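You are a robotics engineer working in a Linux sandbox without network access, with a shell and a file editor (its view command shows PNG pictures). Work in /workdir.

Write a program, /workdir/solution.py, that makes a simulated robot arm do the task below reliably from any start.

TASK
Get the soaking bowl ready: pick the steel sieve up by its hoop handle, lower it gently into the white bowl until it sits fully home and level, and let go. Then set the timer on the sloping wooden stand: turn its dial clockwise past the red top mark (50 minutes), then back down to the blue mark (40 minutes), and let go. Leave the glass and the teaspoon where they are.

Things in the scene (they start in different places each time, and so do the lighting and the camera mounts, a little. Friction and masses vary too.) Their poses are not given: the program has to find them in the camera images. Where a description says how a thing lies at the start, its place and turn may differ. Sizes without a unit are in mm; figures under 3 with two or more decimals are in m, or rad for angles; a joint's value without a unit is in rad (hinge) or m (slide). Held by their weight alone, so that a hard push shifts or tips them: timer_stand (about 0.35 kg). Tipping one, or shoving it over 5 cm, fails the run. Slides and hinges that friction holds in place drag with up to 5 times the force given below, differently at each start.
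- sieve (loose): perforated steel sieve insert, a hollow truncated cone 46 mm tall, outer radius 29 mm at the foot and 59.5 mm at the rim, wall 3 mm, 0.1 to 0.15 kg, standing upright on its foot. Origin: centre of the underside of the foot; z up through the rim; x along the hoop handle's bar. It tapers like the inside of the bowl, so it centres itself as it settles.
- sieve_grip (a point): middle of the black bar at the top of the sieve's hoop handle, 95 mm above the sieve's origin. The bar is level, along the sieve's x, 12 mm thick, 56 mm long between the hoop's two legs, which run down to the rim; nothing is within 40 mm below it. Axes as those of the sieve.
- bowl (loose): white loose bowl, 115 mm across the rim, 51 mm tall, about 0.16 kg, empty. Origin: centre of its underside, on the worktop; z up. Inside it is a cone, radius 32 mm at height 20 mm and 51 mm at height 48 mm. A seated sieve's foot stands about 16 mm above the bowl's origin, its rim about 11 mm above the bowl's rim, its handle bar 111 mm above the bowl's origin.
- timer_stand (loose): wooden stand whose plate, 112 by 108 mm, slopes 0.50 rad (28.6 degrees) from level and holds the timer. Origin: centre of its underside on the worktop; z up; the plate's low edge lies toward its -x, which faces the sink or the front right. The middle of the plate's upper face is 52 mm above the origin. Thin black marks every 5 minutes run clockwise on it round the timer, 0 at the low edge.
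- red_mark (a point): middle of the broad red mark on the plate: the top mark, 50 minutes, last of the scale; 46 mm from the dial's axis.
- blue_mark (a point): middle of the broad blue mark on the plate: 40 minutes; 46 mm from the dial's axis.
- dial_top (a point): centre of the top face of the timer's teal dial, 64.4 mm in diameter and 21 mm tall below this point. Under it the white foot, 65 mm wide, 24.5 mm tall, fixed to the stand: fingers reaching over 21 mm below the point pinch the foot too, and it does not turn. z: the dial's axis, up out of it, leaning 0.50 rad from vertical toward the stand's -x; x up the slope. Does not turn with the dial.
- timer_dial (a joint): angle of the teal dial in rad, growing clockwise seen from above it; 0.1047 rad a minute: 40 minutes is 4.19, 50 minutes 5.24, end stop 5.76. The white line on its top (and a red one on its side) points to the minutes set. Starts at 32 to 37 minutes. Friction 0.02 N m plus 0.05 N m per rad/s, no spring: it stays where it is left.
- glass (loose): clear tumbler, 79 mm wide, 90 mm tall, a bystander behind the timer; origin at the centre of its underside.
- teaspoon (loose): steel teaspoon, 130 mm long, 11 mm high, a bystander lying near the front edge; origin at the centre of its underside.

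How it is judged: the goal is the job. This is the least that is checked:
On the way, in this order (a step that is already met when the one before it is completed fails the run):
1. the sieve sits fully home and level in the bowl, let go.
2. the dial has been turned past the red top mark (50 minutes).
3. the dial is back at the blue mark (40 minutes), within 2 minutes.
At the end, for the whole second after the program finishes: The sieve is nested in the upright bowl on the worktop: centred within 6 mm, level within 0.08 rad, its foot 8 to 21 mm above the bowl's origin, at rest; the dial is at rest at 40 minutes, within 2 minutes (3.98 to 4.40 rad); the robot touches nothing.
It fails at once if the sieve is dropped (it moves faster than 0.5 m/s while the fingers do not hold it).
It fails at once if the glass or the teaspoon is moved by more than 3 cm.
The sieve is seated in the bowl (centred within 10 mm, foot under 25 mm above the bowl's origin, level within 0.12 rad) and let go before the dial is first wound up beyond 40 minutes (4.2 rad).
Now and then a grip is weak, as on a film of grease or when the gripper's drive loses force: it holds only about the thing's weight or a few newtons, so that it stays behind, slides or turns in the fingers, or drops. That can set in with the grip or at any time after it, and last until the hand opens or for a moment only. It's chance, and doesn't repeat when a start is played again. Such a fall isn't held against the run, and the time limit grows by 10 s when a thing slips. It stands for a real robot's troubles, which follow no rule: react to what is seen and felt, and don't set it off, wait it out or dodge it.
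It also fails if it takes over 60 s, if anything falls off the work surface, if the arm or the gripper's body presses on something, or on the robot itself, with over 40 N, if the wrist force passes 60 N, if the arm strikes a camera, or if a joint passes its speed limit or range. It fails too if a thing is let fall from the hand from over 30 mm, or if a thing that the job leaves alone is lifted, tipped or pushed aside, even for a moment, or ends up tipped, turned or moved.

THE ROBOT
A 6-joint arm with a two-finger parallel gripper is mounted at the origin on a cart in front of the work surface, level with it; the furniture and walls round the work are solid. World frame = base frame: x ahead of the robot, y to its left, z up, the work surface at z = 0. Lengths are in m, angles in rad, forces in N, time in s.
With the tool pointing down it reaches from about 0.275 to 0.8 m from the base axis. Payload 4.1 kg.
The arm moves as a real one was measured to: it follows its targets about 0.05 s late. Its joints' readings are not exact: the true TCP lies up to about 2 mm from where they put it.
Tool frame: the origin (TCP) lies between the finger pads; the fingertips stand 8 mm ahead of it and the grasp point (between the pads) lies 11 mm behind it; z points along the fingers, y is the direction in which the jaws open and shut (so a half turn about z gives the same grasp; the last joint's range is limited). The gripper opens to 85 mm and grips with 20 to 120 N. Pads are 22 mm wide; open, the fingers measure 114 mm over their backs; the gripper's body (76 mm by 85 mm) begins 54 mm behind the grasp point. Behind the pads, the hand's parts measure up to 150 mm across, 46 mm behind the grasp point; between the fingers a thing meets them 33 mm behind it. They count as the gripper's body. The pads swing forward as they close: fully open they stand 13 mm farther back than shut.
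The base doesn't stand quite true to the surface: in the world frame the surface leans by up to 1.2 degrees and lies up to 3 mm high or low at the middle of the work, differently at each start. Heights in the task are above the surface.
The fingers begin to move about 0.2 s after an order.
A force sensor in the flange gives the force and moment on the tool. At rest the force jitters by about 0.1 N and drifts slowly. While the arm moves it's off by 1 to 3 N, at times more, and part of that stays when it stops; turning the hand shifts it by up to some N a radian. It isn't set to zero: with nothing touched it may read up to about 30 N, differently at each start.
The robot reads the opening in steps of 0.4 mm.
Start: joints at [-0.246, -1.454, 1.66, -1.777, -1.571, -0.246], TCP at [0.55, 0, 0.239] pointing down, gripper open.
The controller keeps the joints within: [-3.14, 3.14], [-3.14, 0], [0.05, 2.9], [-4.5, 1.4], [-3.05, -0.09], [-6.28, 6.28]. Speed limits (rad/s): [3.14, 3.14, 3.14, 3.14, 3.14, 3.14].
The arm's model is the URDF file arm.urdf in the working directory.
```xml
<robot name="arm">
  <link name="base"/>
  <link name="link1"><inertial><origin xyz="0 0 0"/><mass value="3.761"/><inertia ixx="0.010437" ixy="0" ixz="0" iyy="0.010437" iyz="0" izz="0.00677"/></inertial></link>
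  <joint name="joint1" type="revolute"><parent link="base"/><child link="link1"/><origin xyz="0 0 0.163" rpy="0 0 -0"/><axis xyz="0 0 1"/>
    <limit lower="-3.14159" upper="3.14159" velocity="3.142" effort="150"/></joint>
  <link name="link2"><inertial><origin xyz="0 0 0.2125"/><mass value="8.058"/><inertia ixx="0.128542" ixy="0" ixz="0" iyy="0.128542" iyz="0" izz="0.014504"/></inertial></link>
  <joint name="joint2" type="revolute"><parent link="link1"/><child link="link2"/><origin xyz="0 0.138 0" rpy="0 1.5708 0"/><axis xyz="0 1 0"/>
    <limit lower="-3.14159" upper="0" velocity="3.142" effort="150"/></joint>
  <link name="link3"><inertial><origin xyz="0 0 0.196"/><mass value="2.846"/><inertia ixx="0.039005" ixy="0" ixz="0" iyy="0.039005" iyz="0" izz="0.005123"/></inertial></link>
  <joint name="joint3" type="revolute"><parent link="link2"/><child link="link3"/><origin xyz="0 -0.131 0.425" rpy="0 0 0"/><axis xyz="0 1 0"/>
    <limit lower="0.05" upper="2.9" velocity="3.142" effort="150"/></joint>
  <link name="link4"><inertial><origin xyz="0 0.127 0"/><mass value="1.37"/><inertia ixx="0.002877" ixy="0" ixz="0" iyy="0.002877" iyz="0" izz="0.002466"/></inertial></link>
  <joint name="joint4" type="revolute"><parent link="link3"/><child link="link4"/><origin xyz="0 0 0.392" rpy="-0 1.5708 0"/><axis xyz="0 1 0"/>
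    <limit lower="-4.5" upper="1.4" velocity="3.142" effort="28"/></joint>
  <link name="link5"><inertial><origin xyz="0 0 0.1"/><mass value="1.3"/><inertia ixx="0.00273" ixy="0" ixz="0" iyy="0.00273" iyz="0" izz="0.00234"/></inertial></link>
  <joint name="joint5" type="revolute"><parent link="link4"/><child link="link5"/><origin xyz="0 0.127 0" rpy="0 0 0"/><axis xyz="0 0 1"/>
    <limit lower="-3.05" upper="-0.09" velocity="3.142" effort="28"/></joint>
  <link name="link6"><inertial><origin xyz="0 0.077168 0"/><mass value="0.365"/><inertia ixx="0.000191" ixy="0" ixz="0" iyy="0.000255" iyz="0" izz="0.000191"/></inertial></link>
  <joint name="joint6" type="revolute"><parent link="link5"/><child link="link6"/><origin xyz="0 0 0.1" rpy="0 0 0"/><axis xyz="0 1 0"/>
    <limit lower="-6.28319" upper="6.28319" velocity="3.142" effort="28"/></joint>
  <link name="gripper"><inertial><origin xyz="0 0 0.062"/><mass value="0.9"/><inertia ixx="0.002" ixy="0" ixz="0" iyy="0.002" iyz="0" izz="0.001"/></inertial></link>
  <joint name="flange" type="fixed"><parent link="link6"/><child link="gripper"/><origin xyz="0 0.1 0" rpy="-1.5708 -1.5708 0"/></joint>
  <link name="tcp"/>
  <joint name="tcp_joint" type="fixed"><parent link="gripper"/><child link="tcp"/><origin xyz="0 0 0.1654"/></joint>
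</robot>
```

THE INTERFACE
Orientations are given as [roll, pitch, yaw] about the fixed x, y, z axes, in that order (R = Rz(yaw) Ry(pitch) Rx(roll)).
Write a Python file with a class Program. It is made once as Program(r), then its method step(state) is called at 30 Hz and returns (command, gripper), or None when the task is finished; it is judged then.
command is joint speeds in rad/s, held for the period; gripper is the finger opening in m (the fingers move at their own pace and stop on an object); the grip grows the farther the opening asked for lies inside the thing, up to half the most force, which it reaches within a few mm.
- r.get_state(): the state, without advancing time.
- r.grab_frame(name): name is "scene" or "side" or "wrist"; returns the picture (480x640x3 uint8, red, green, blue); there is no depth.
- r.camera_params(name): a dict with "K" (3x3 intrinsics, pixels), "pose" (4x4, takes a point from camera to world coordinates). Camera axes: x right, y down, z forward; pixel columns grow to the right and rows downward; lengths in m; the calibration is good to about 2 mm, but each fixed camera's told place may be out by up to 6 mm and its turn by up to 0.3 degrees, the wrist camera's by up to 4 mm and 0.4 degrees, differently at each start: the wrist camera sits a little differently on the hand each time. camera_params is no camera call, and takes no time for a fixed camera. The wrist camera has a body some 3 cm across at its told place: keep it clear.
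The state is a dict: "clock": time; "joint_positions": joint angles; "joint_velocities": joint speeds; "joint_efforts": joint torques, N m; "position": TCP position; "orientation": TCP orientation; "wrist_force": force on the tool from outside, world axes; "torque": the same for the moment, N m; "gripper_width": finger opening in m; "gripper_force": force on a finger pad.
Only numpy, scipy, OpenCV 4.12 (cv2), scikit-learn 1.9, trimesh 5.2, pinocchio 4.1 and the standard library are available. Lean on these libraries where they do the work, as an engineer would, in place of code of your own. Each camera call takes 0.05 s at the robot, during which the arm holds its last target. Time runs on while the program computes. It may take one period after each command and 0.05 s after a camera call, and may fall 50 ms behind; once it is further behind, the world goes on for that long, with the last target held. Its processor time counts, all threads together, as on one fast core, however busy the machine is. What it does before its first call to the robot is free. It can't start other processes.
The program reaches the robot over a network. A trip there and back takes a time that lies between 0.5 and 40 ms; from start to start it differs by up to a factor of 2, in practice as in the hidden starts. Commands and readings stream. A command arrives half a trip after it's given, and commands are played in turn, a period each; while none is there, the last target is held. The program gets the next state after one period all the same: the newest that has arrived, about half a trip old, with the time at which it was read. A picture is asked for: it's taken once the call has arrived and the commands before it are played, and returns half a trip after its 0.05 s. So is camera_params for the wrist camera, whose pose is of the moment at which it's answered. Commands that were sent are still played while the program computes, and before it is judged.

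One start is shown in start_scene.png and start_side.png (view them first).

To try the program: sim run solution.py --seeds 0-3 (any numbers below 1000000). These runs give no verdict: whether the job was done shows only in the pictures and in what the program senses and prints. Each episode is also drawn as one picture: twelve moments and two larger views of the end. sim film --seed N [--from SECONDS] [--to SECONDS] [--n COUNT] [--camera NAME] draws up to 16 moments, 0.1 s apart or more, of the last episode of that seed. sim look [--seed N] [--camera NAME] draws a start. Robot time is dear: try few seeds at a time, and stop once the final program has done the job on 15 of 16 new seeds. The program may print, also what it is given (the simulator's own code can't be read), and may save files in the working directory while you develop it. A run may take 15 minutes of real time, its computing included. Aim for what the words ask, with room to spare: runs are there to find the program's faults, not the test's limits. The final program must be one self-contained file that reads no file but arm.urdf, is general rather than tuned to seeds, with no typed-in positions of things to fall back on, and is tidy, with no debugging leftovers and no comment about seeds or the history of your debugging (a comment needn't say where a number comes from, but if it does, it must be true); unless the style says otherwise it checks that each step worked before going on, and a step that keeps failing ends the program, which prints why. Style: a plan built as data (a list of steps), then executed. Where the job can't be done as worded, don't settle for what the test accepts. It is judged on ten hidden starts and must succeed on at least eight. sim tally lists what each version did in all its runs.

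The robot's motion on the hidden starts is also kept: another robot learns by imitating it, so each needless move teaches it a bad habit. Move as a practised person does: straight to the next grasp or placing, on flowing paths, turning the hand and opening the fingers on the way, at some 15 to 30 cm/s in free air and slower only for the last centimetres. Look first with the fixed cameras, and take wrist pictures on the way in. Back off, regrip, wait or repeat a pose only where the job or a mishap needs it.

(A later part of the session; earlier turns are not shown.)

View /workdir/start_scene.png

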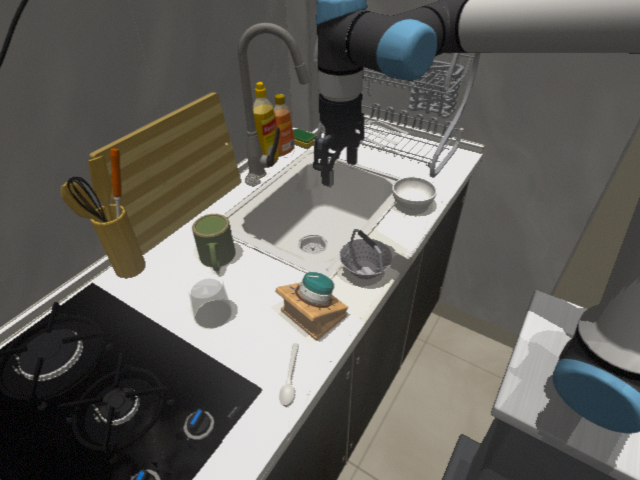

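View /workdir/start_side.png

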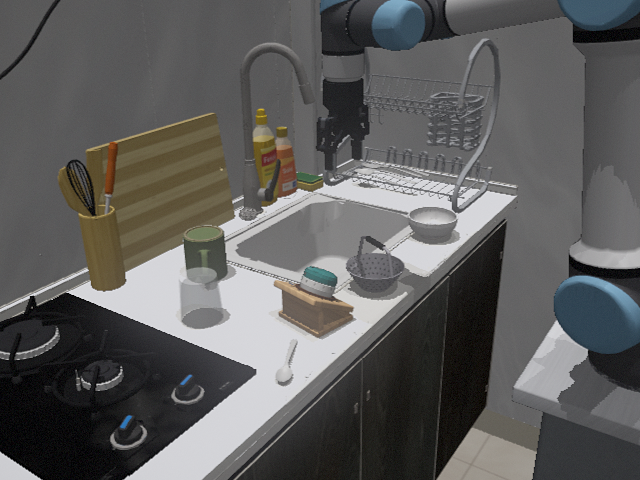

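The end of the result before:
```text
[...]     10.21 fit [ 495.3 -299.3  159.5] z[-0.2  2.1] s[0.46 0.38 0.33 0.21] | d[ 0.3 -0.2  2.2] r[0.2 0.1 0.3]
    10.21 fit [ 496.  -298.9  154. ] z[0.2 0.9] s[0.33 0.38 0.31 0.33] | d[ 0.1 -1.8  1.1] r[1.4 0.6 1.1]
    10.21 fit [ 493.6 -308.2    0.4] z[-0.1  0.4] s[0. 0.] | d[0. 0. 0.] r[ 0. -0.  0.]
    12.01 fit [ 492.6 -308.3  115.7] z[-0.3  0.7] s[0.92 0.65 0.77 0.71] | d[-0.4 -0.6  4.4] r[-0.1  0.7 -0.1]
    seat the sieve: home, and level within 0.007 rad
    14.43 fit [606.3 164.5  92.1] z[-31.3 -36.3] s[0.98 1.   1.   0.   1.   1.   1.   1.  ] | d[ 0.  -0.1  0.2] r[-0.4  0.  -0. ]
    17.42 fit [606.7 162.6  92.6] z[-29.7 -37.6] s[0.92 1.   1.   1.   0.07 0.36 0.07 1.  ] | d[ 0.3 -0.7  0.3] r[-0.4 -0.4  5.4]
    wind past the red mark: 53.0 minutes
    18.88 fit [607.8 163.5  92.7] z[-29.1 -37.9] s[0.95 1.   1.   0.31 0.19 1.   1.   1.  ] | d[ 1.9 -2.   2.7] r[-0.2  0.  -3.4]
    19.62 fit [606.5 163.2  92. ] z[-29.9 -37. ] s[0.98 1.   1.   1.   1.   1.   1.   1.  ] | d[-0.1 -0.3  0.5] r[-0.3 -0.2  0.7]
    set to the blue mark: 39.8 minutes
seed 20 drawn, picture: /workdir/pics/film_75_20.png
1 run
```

```bash
cd /workdir; awk 'length>120{print FILENAME": "FNR}' solution.py; sim run solution.py --seeds 100-107
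```

```text
seed 100: ran (13.67 s, 0.29 s of it while the program computed)
  peaks (forces smoothed over 0.04 s; joint_speed as a share of its limit): {'wrist_N': 8.55, 'joint_speed': 0.49}
  printed:
    find the things: done
    seat the sieve: home, and level within 0.014 rad
    wind past the red mark: 52.5 minutes
    set to the blue mark: 40.3 minutes
seed 101: ran (13.84 s, 0.27 s of it while the program computed)
  peaks (forces smoothed over 0.04 s; joint_speed as a share of its limit): {'wrist_N': 9.15, 'joint_speed': 0.49}
  printed:
    find the things: done
    seat the sieve: home, and level within 0.009 rad
    wind past the red mark: 53.1 minutes
    set to the blue mark: 39.9 minutes
seed 102: ran (13.7 s, 0.33 s of it while the program computed)
  peaks (forces smoothed over 0.04 s; joint_speed as a share of its limit): {'wrist_N': 8.47, 'joint_speed': 0.49}
  printed:
    find the things: done
    seat the sieve: home, and level within 0.033 rad
    wind past the red mark: 52.3 minutes
    set to the blue mark: 40.1 minutes
seed 103: ran (13.82 s, 0.29 s of it while the program computed)
  peaks (forces smoothed over 0.04 s; joint_speed as a share of its limit): {'wrist_N': 7.38, 'joint_speed': 0.49}
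  printed:
    find the things: done
    seat the sieve: home, and level within 0.006 rad
    wind past the red mark: 52.5 minutes
    set to the blue mark: 39.9 minutes
seed 104: ran (13.53 s, 0.23 s of it while the program computed)
  peaks (forces smoothed over 0.04 s; joint_speed as a share of its limit): {'wrist_N': 8.44, 'joint_speed': 0.55}
  printed:
    find the things: done
    seat the sieve: home, and level within 0.008 rad
    wind past the red mark: 52.2 minutes
    set to the blue mark: 40.3 minutes
seed 105: ran (13.88 s, 0.18 s of it while the program computed)
  peaks (forces smoothed over 0.04 s; joint_speed as a share of its limit): {'wrist_N': 7.29, 'joint_speed': 0.49}
  printed:
    find the things: done
    seat the sieve: home, and level within 0.007 rad
    wind past the red mark: 52.5 minutes
    set to the blue mark: 40.4 minutes
seed 106: ran (14.24 s, 0.23 s of it while the program computed)
  peaks (forces smoothed over 0.04 s; joint_speed as a share of its limit): {'wrist_N': 7.76, 'joint_speed': 0.49}
  printed:
    find the things: done
    seat the sieve: home, and level within 0.004 rad
    wind past the red mark: 52.7 minutes
    set to the blue mark: 39.9 minutes
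seed 107: ran (14.12 s, 0.52 s of it while the program computed)
  peaks (forces smoothed over 0.04 s; joint_speed as a share of its limit): {'wrist_N': 11.49, 'joint_speed': 0.51}
  printed:
    find the things: done
    seat the sieve: home, and level within 0.015 rad
    wind past the red mark: 52.6 minutes
    set to the blue mark: 40.0 minutes
seed 100 drawn, picture: /workdir/pics/film_83_100.png
seed 101 drawn, picture: /workdir/pics/film_83_101.png
seed 102 drawn, picture: /workdir/pics/film_83_102.png
seed 103 drawn, picture: /workdir/pics/film_83_103.png
seed 104 drawn, picture: /workdir/pics/film_83_104.png
seed 105 drawn, picture: /workdir/pics/film_83_105.png
seed 106 drawn, picture: /workdir/pics/film_83_106.png
seed 107 drawn, picture: /workdir/pics/film_83_107.png
8 run
```

```bash
cd /workdir; cat > dev/ends.py <<'E'
import cv2,glob,sys,numpy as np
ims=[]
for s in sys.argv[1:]:
    f=sorted(glob.glob(f'/workdir/pics/film_*_{s}.png'),key=lambda p:int(p.split('_')[1]))[-1]; i=cv2.imread(f)
    a=i[790:1030,180:420]; b=cv2.resize(i[850:1030,720:1080],(720,360),interpolation=cv2.INTER_CUBIC)
    x=np.hstack([cv2.resize(a,(240,240)),cv2.resize(b,(720,360))[:360]][:1]); x=np.hstack([np.vstack([x,np.zeros((120,240,3),np.uint8)]),b]); cv2.putText(x,s,(20,320),0,1.5,(255,255,255),2); ims.append(x)
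cv2.imwrite('/workdir/pics/z.png',np.vstack([np.hstack(ims[i:i+2]) for i in range(0,len(ims),2)]))
E
python dev/ends.py $(seq 100 107)
```

View /workdir/pics/z.png

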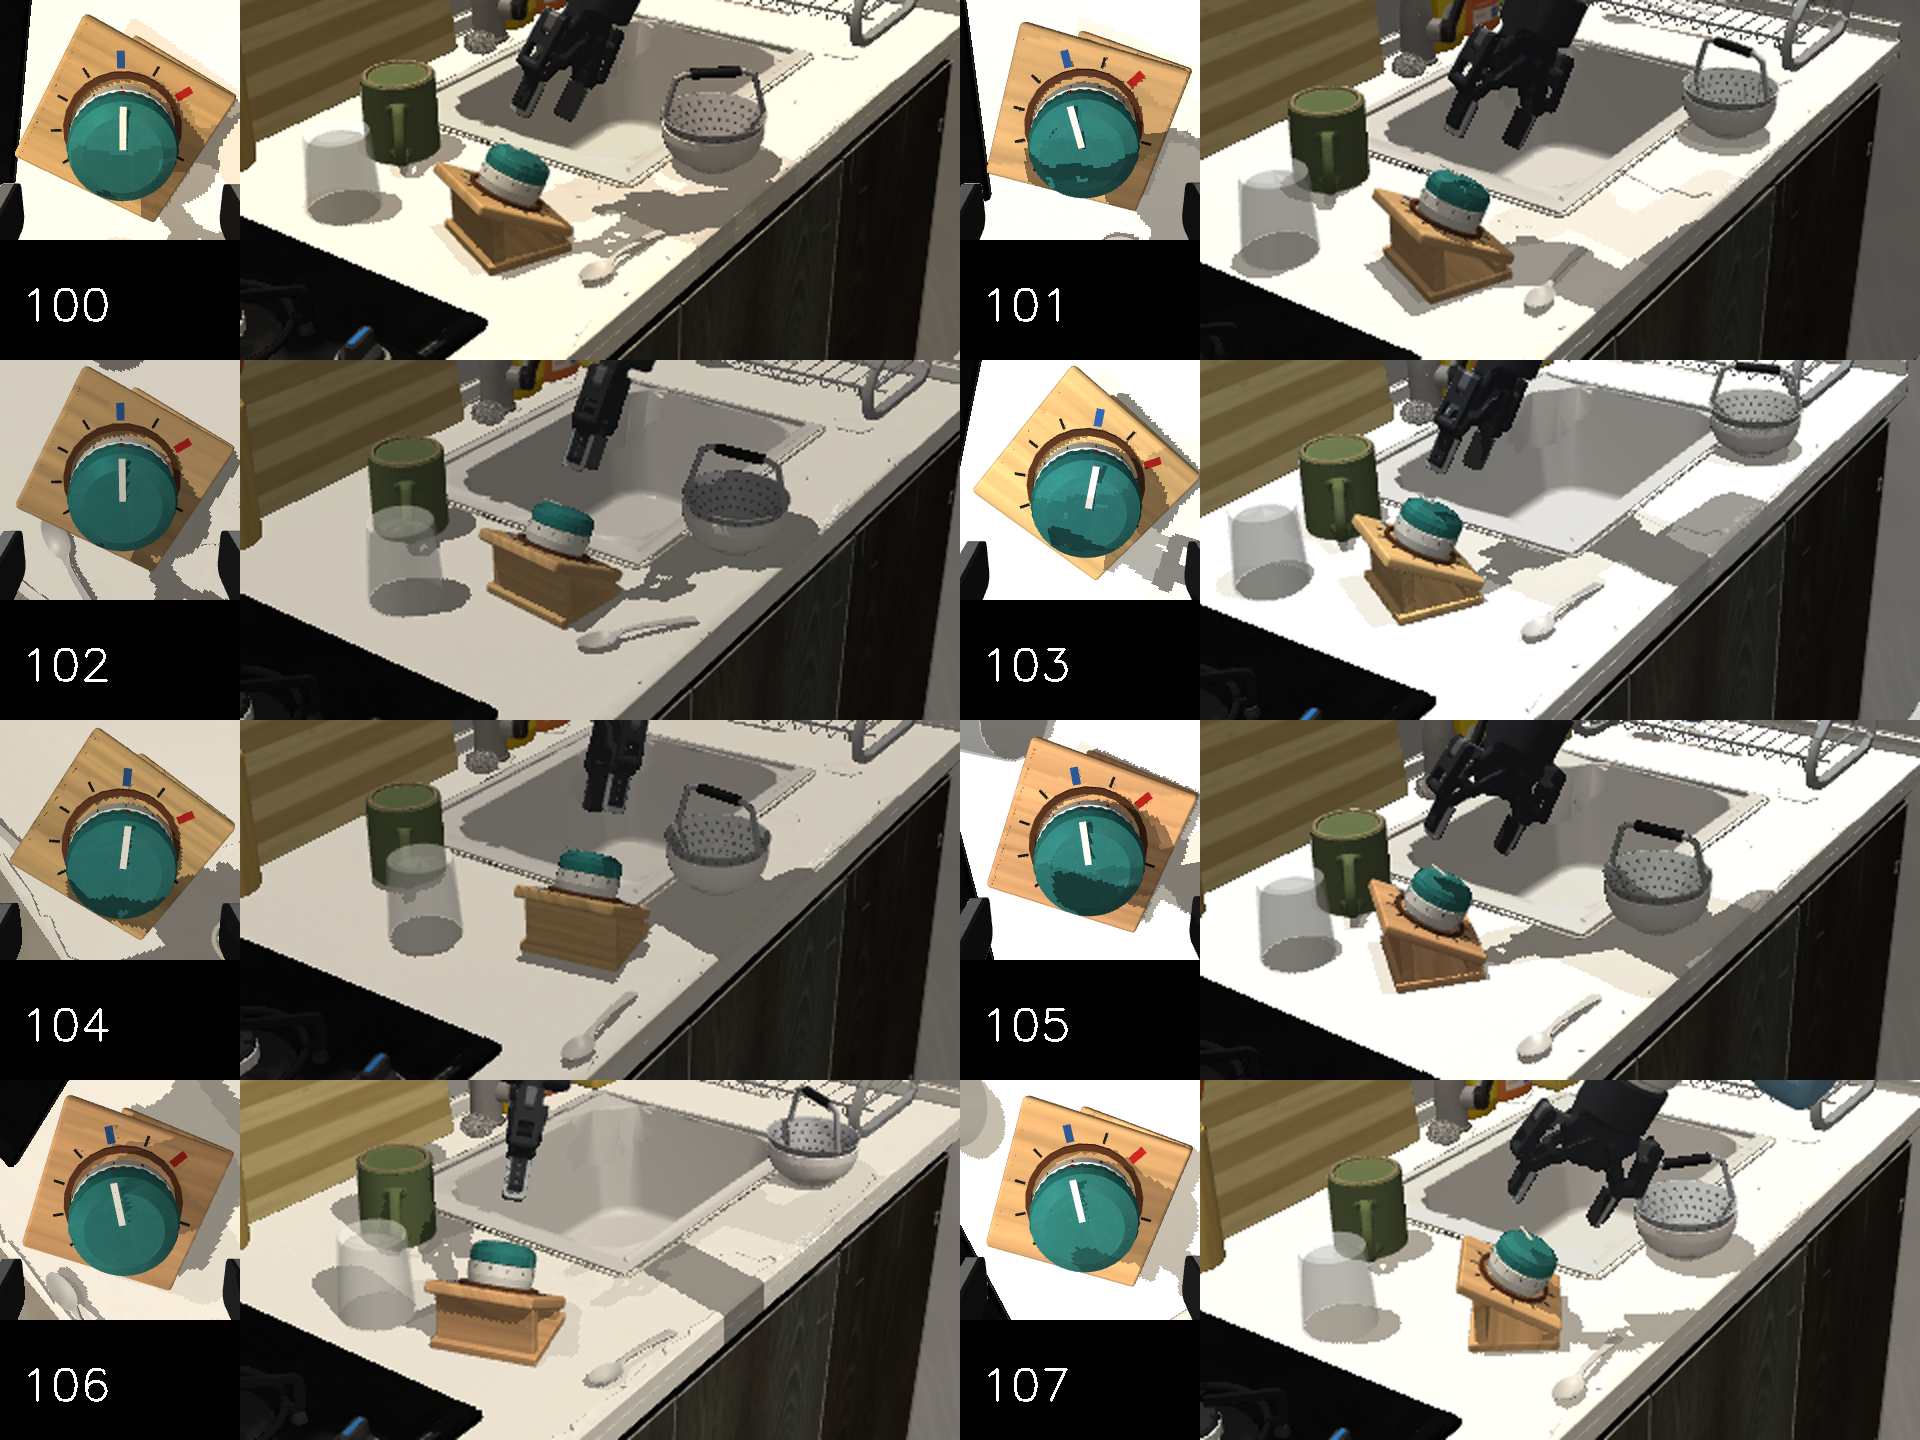

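```bash
cd /workdir; sim run solution.py --seeds 108-115 | grep -v -e drawn -e printed -e 'find the things: done'; python dev/ends.py $(seq 108 115)
```

View /workdir/pics/z.png

```text
seed 108: ran (13.77 s, 0.23 s of it while the program computed)
  peaks (forces smoothed over 0.04 s; joint_speed as a share of its limit): {'wrist_N': 10.7, 'joint_speed': 0.49}
    seat the sieve: home, and level within 0.004 rad
    wind past the red mark: 52.8 minutes
    set to the blue mark: 40.0 minutes
seed 109: ran (13.88 s, 0.41 s of it while the program computed)
  peaks (forces smoothed over 0.04 s; joint_speed as a share of its limit): {'wrist_N': 12.27, 'joint_speed': 0.49}
    seat the sieve: home, and level within 0.006 rad
    wind past the red mark: 52.7 minutes
    set to the blue mark: 39.9 minutes
seed 110: ran (13.42 s, 0.42 s of it while the program computed)
  peaks (forces smoothed over 0.04 s; joint_speed as a share of its limit): {'wrist_N': 10.32, 'joint_speed': 0.49}
    seat the sieve: home, and level within 0.032 rad
    wind past the red mark: 52.5 minutes
    set to the blue mark: 40.4 minutes
seed 111: ran (13.6 s, 0.33 s of it while the program computed)
  peaks (forces smoothed over 0.04 s; joint_speed as a share of its limit): {'wrist_N': 7.92, 'joint_speed': 0.49}
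    seat the sieve: home, and level within 0.023 rad
    wind past the red mark: 52.7 minutes
    set to the blue mark: 40.1 minutes
seed 112: ran (13.55 s, 0.17 s of it while the program computed)
  peaks (forces smoothed over 0.04 s; joint_speed as a share of its limit): {'wrist_N': 7.37, 'joint_speed': 0.5}
    seat the sieve: home, and level within 0.013 rad
    wind past the red mark: 52.8 minutes
    set to the blue mark: 39.9 minutes
seed 113: ran (13.61 s, 0.25 s of it while the program computed)
  peaks (forces smoothed over 0.04 s; joint_speed as a share of its limit): {'wrist_N': 18.29, 'joint_speed': 0.49}
    seat the sieve: home, and level within 0.006 rad
    wind past the red mark: 52.2 minutes
    set to the blue mark: 40.2 minutes
seed 114: ran (13.37 s, 0.33 s of it while the program computed)
  peaks (forces smoothed over 0.04 s; joint_speed as a share of its limit): {'wrist_N': 10.02, 'joint_speed': 0.49}
    seat the sieve: home, and level within 0.012 rad
    wind past the red mark: 52.6 minutes
    set to the blue mark: 40.0 minutes
seed 115: ran (14.42 s, 0.46 s of it while the program computed)
  peaks (forces smoothed over 0.04 s; joint_speed as a share of its limit): {'wrist_N': 7.36, 'joint_speed': 0.49}
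    seat the sieve: home, and level within 0.010 rad
    wind past the red mark: 52.2 minutes
    set to the blue mark: 40.3 minutes
8 run
```

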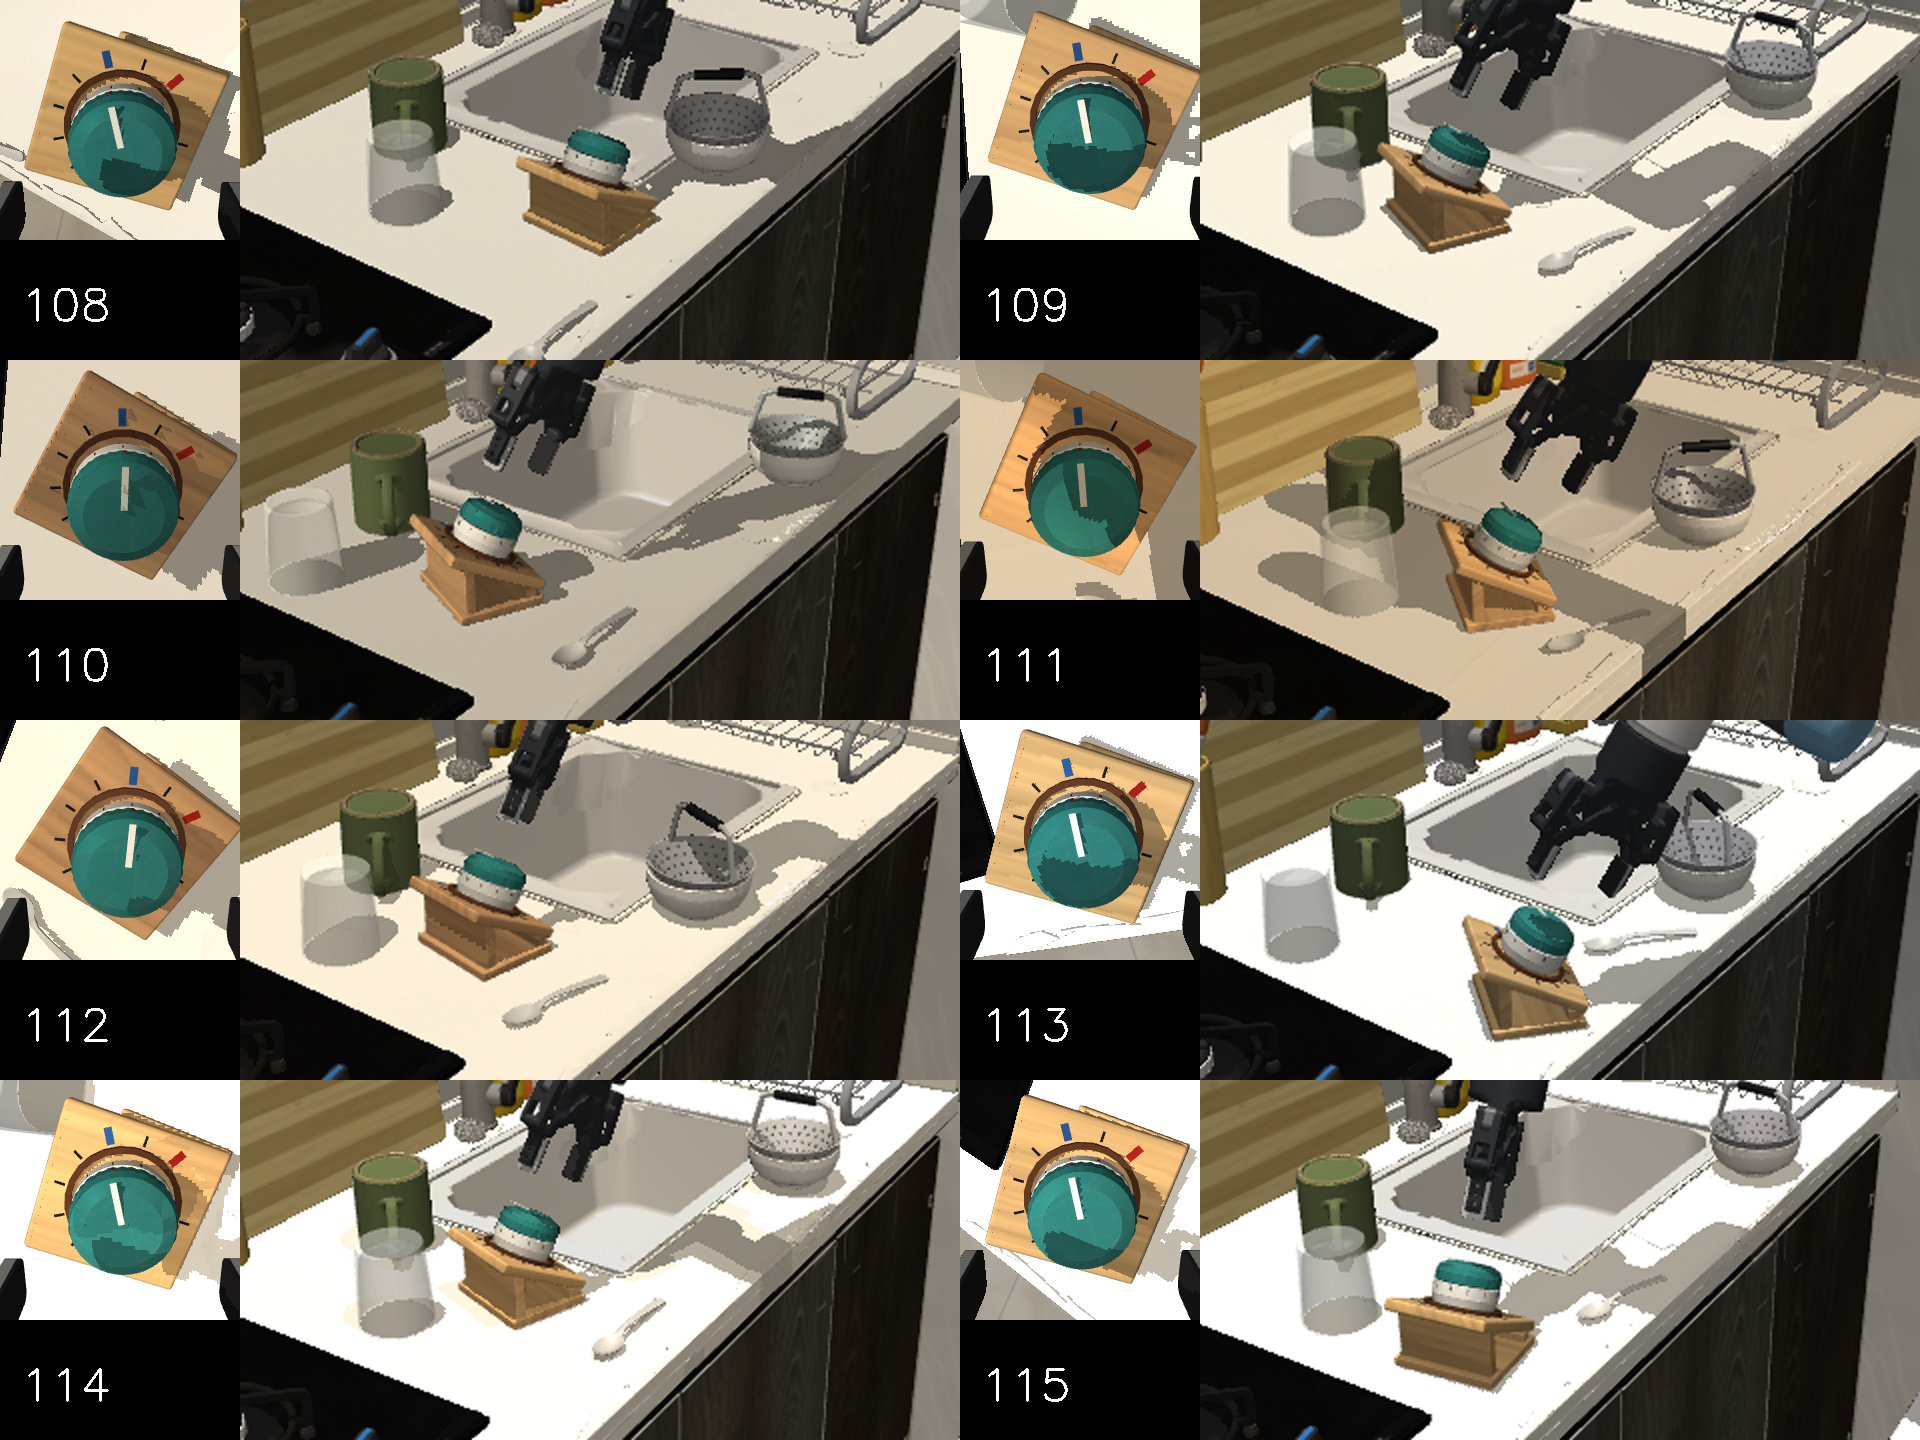

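```bash
cd /workdir; sim film --seed 113 --from 4.2 --to 12.2 --n 16 --camera side; sim tally | tail -30; grep -n -i -E 'seed|debug|note\(|pickle' solution.py; ls pics | grep part
```

```text
picture: /workdir/pics/part_1_113.png
versions 1-7: 59 runs
version 8, dev/try.py: 1 runs, on seeds 5; peak wrist force 8 N, highest fall 0 mm, largest shift of a thing to be left alone 0 mm
version 9, dev/try.py: 1 runs, on seeds 6; peak wrist force 8 N, highest fall 1 mm, largest shift of a thing to be left alone 0 mm
version 10, dev/try.py: 1 runs, on seeds 7; peak wrist force 8 N, highest fall 0 mm, largest shift of a thing to be left alone 0 mm
version 11, dev/try.py: 1 runs, on seeds 8; peak wrist force 9 N, highest fall 2 mm, largest shift of a thing to be left alone 0 mm
version 12, dev/try.py: 6 runs, on seeds 18,21,24,26-27,37; peak wrist force 10 N, highest fall 0 mm, largest shift of a thing to be left alone 0 mm
version 13, dev/try.py: 1 runs, on seeds 30; peak wrist force 10 N, highest fall 0 mm, largest shift of a thing to be left alone 0 mm
version 14, dev/try.py: 1 runs, on seeds 26; peak wrist force 15 N, highest fall 0 mm, largest shift of a thing to be left alone 0 mm
version 15, dev/try.py: 1 runs, on seeds 11; peak wrist force 50 N, highest fall 0 mm, largest shift of a thing to be left alone 0 mm
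version 16, dev/try.py: 1 runs, on seeds 20; peak wrist force 3 N, highest fall 0 mm, largest shift of a thing to be left alone 0 mm
version 17, dev/try.py: 1 runs, on seeds 11; peak wrist force 31 N, highest fall 0 mm, largest shift of a thing to be left alone 0 mm
version 18, dev/try.py: 1 runs, on seeds 20; peak wrist force 11 N, highest fall 0 mm, largest shift of a thing to be left alone 0 mm
version 19, solution.py as it stands: 16 runs, on seeds 100-115; peak wrist force 18 N, highest fall 0 mm, largest shift of a thing to be left alone 0 mm
part_0_7.png
part_1_113.png
```

View /workdir/pics/part_1_113.png

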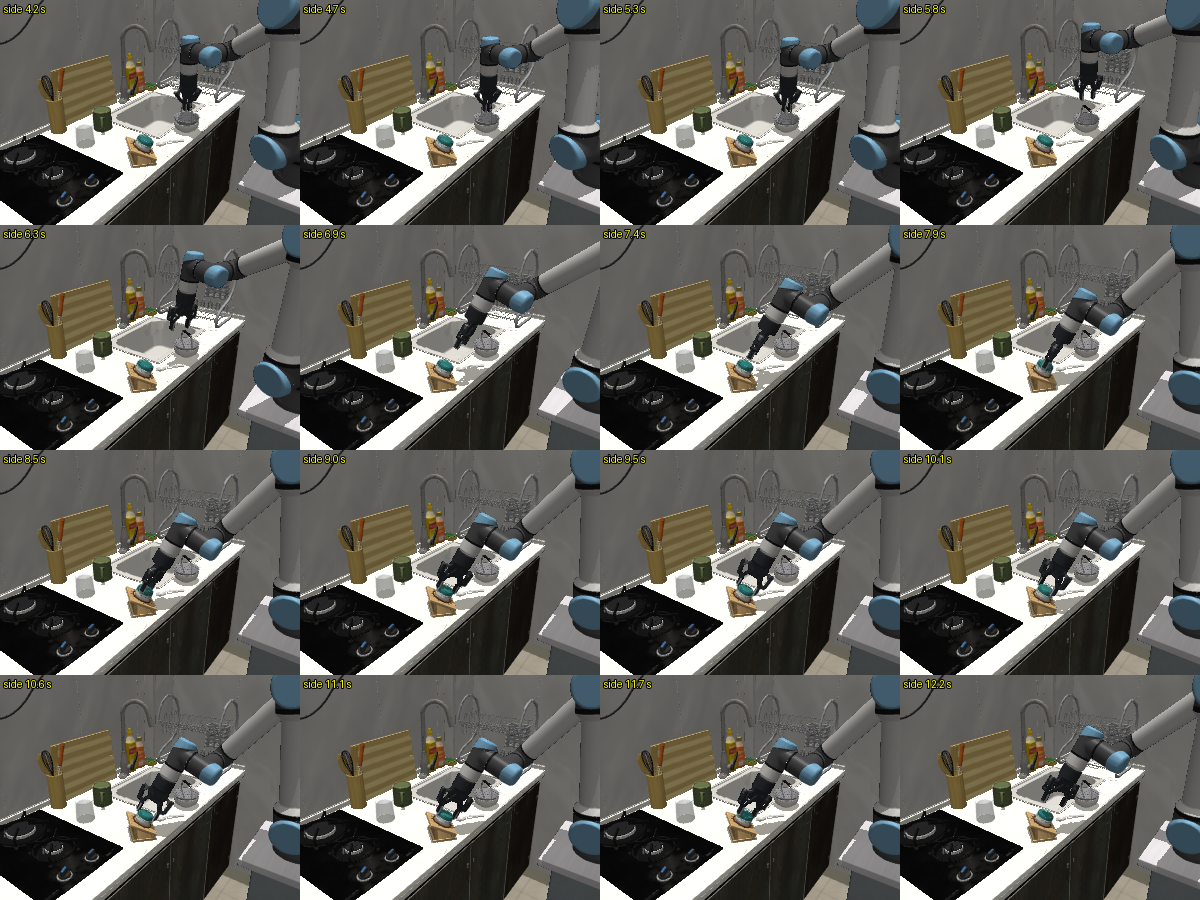

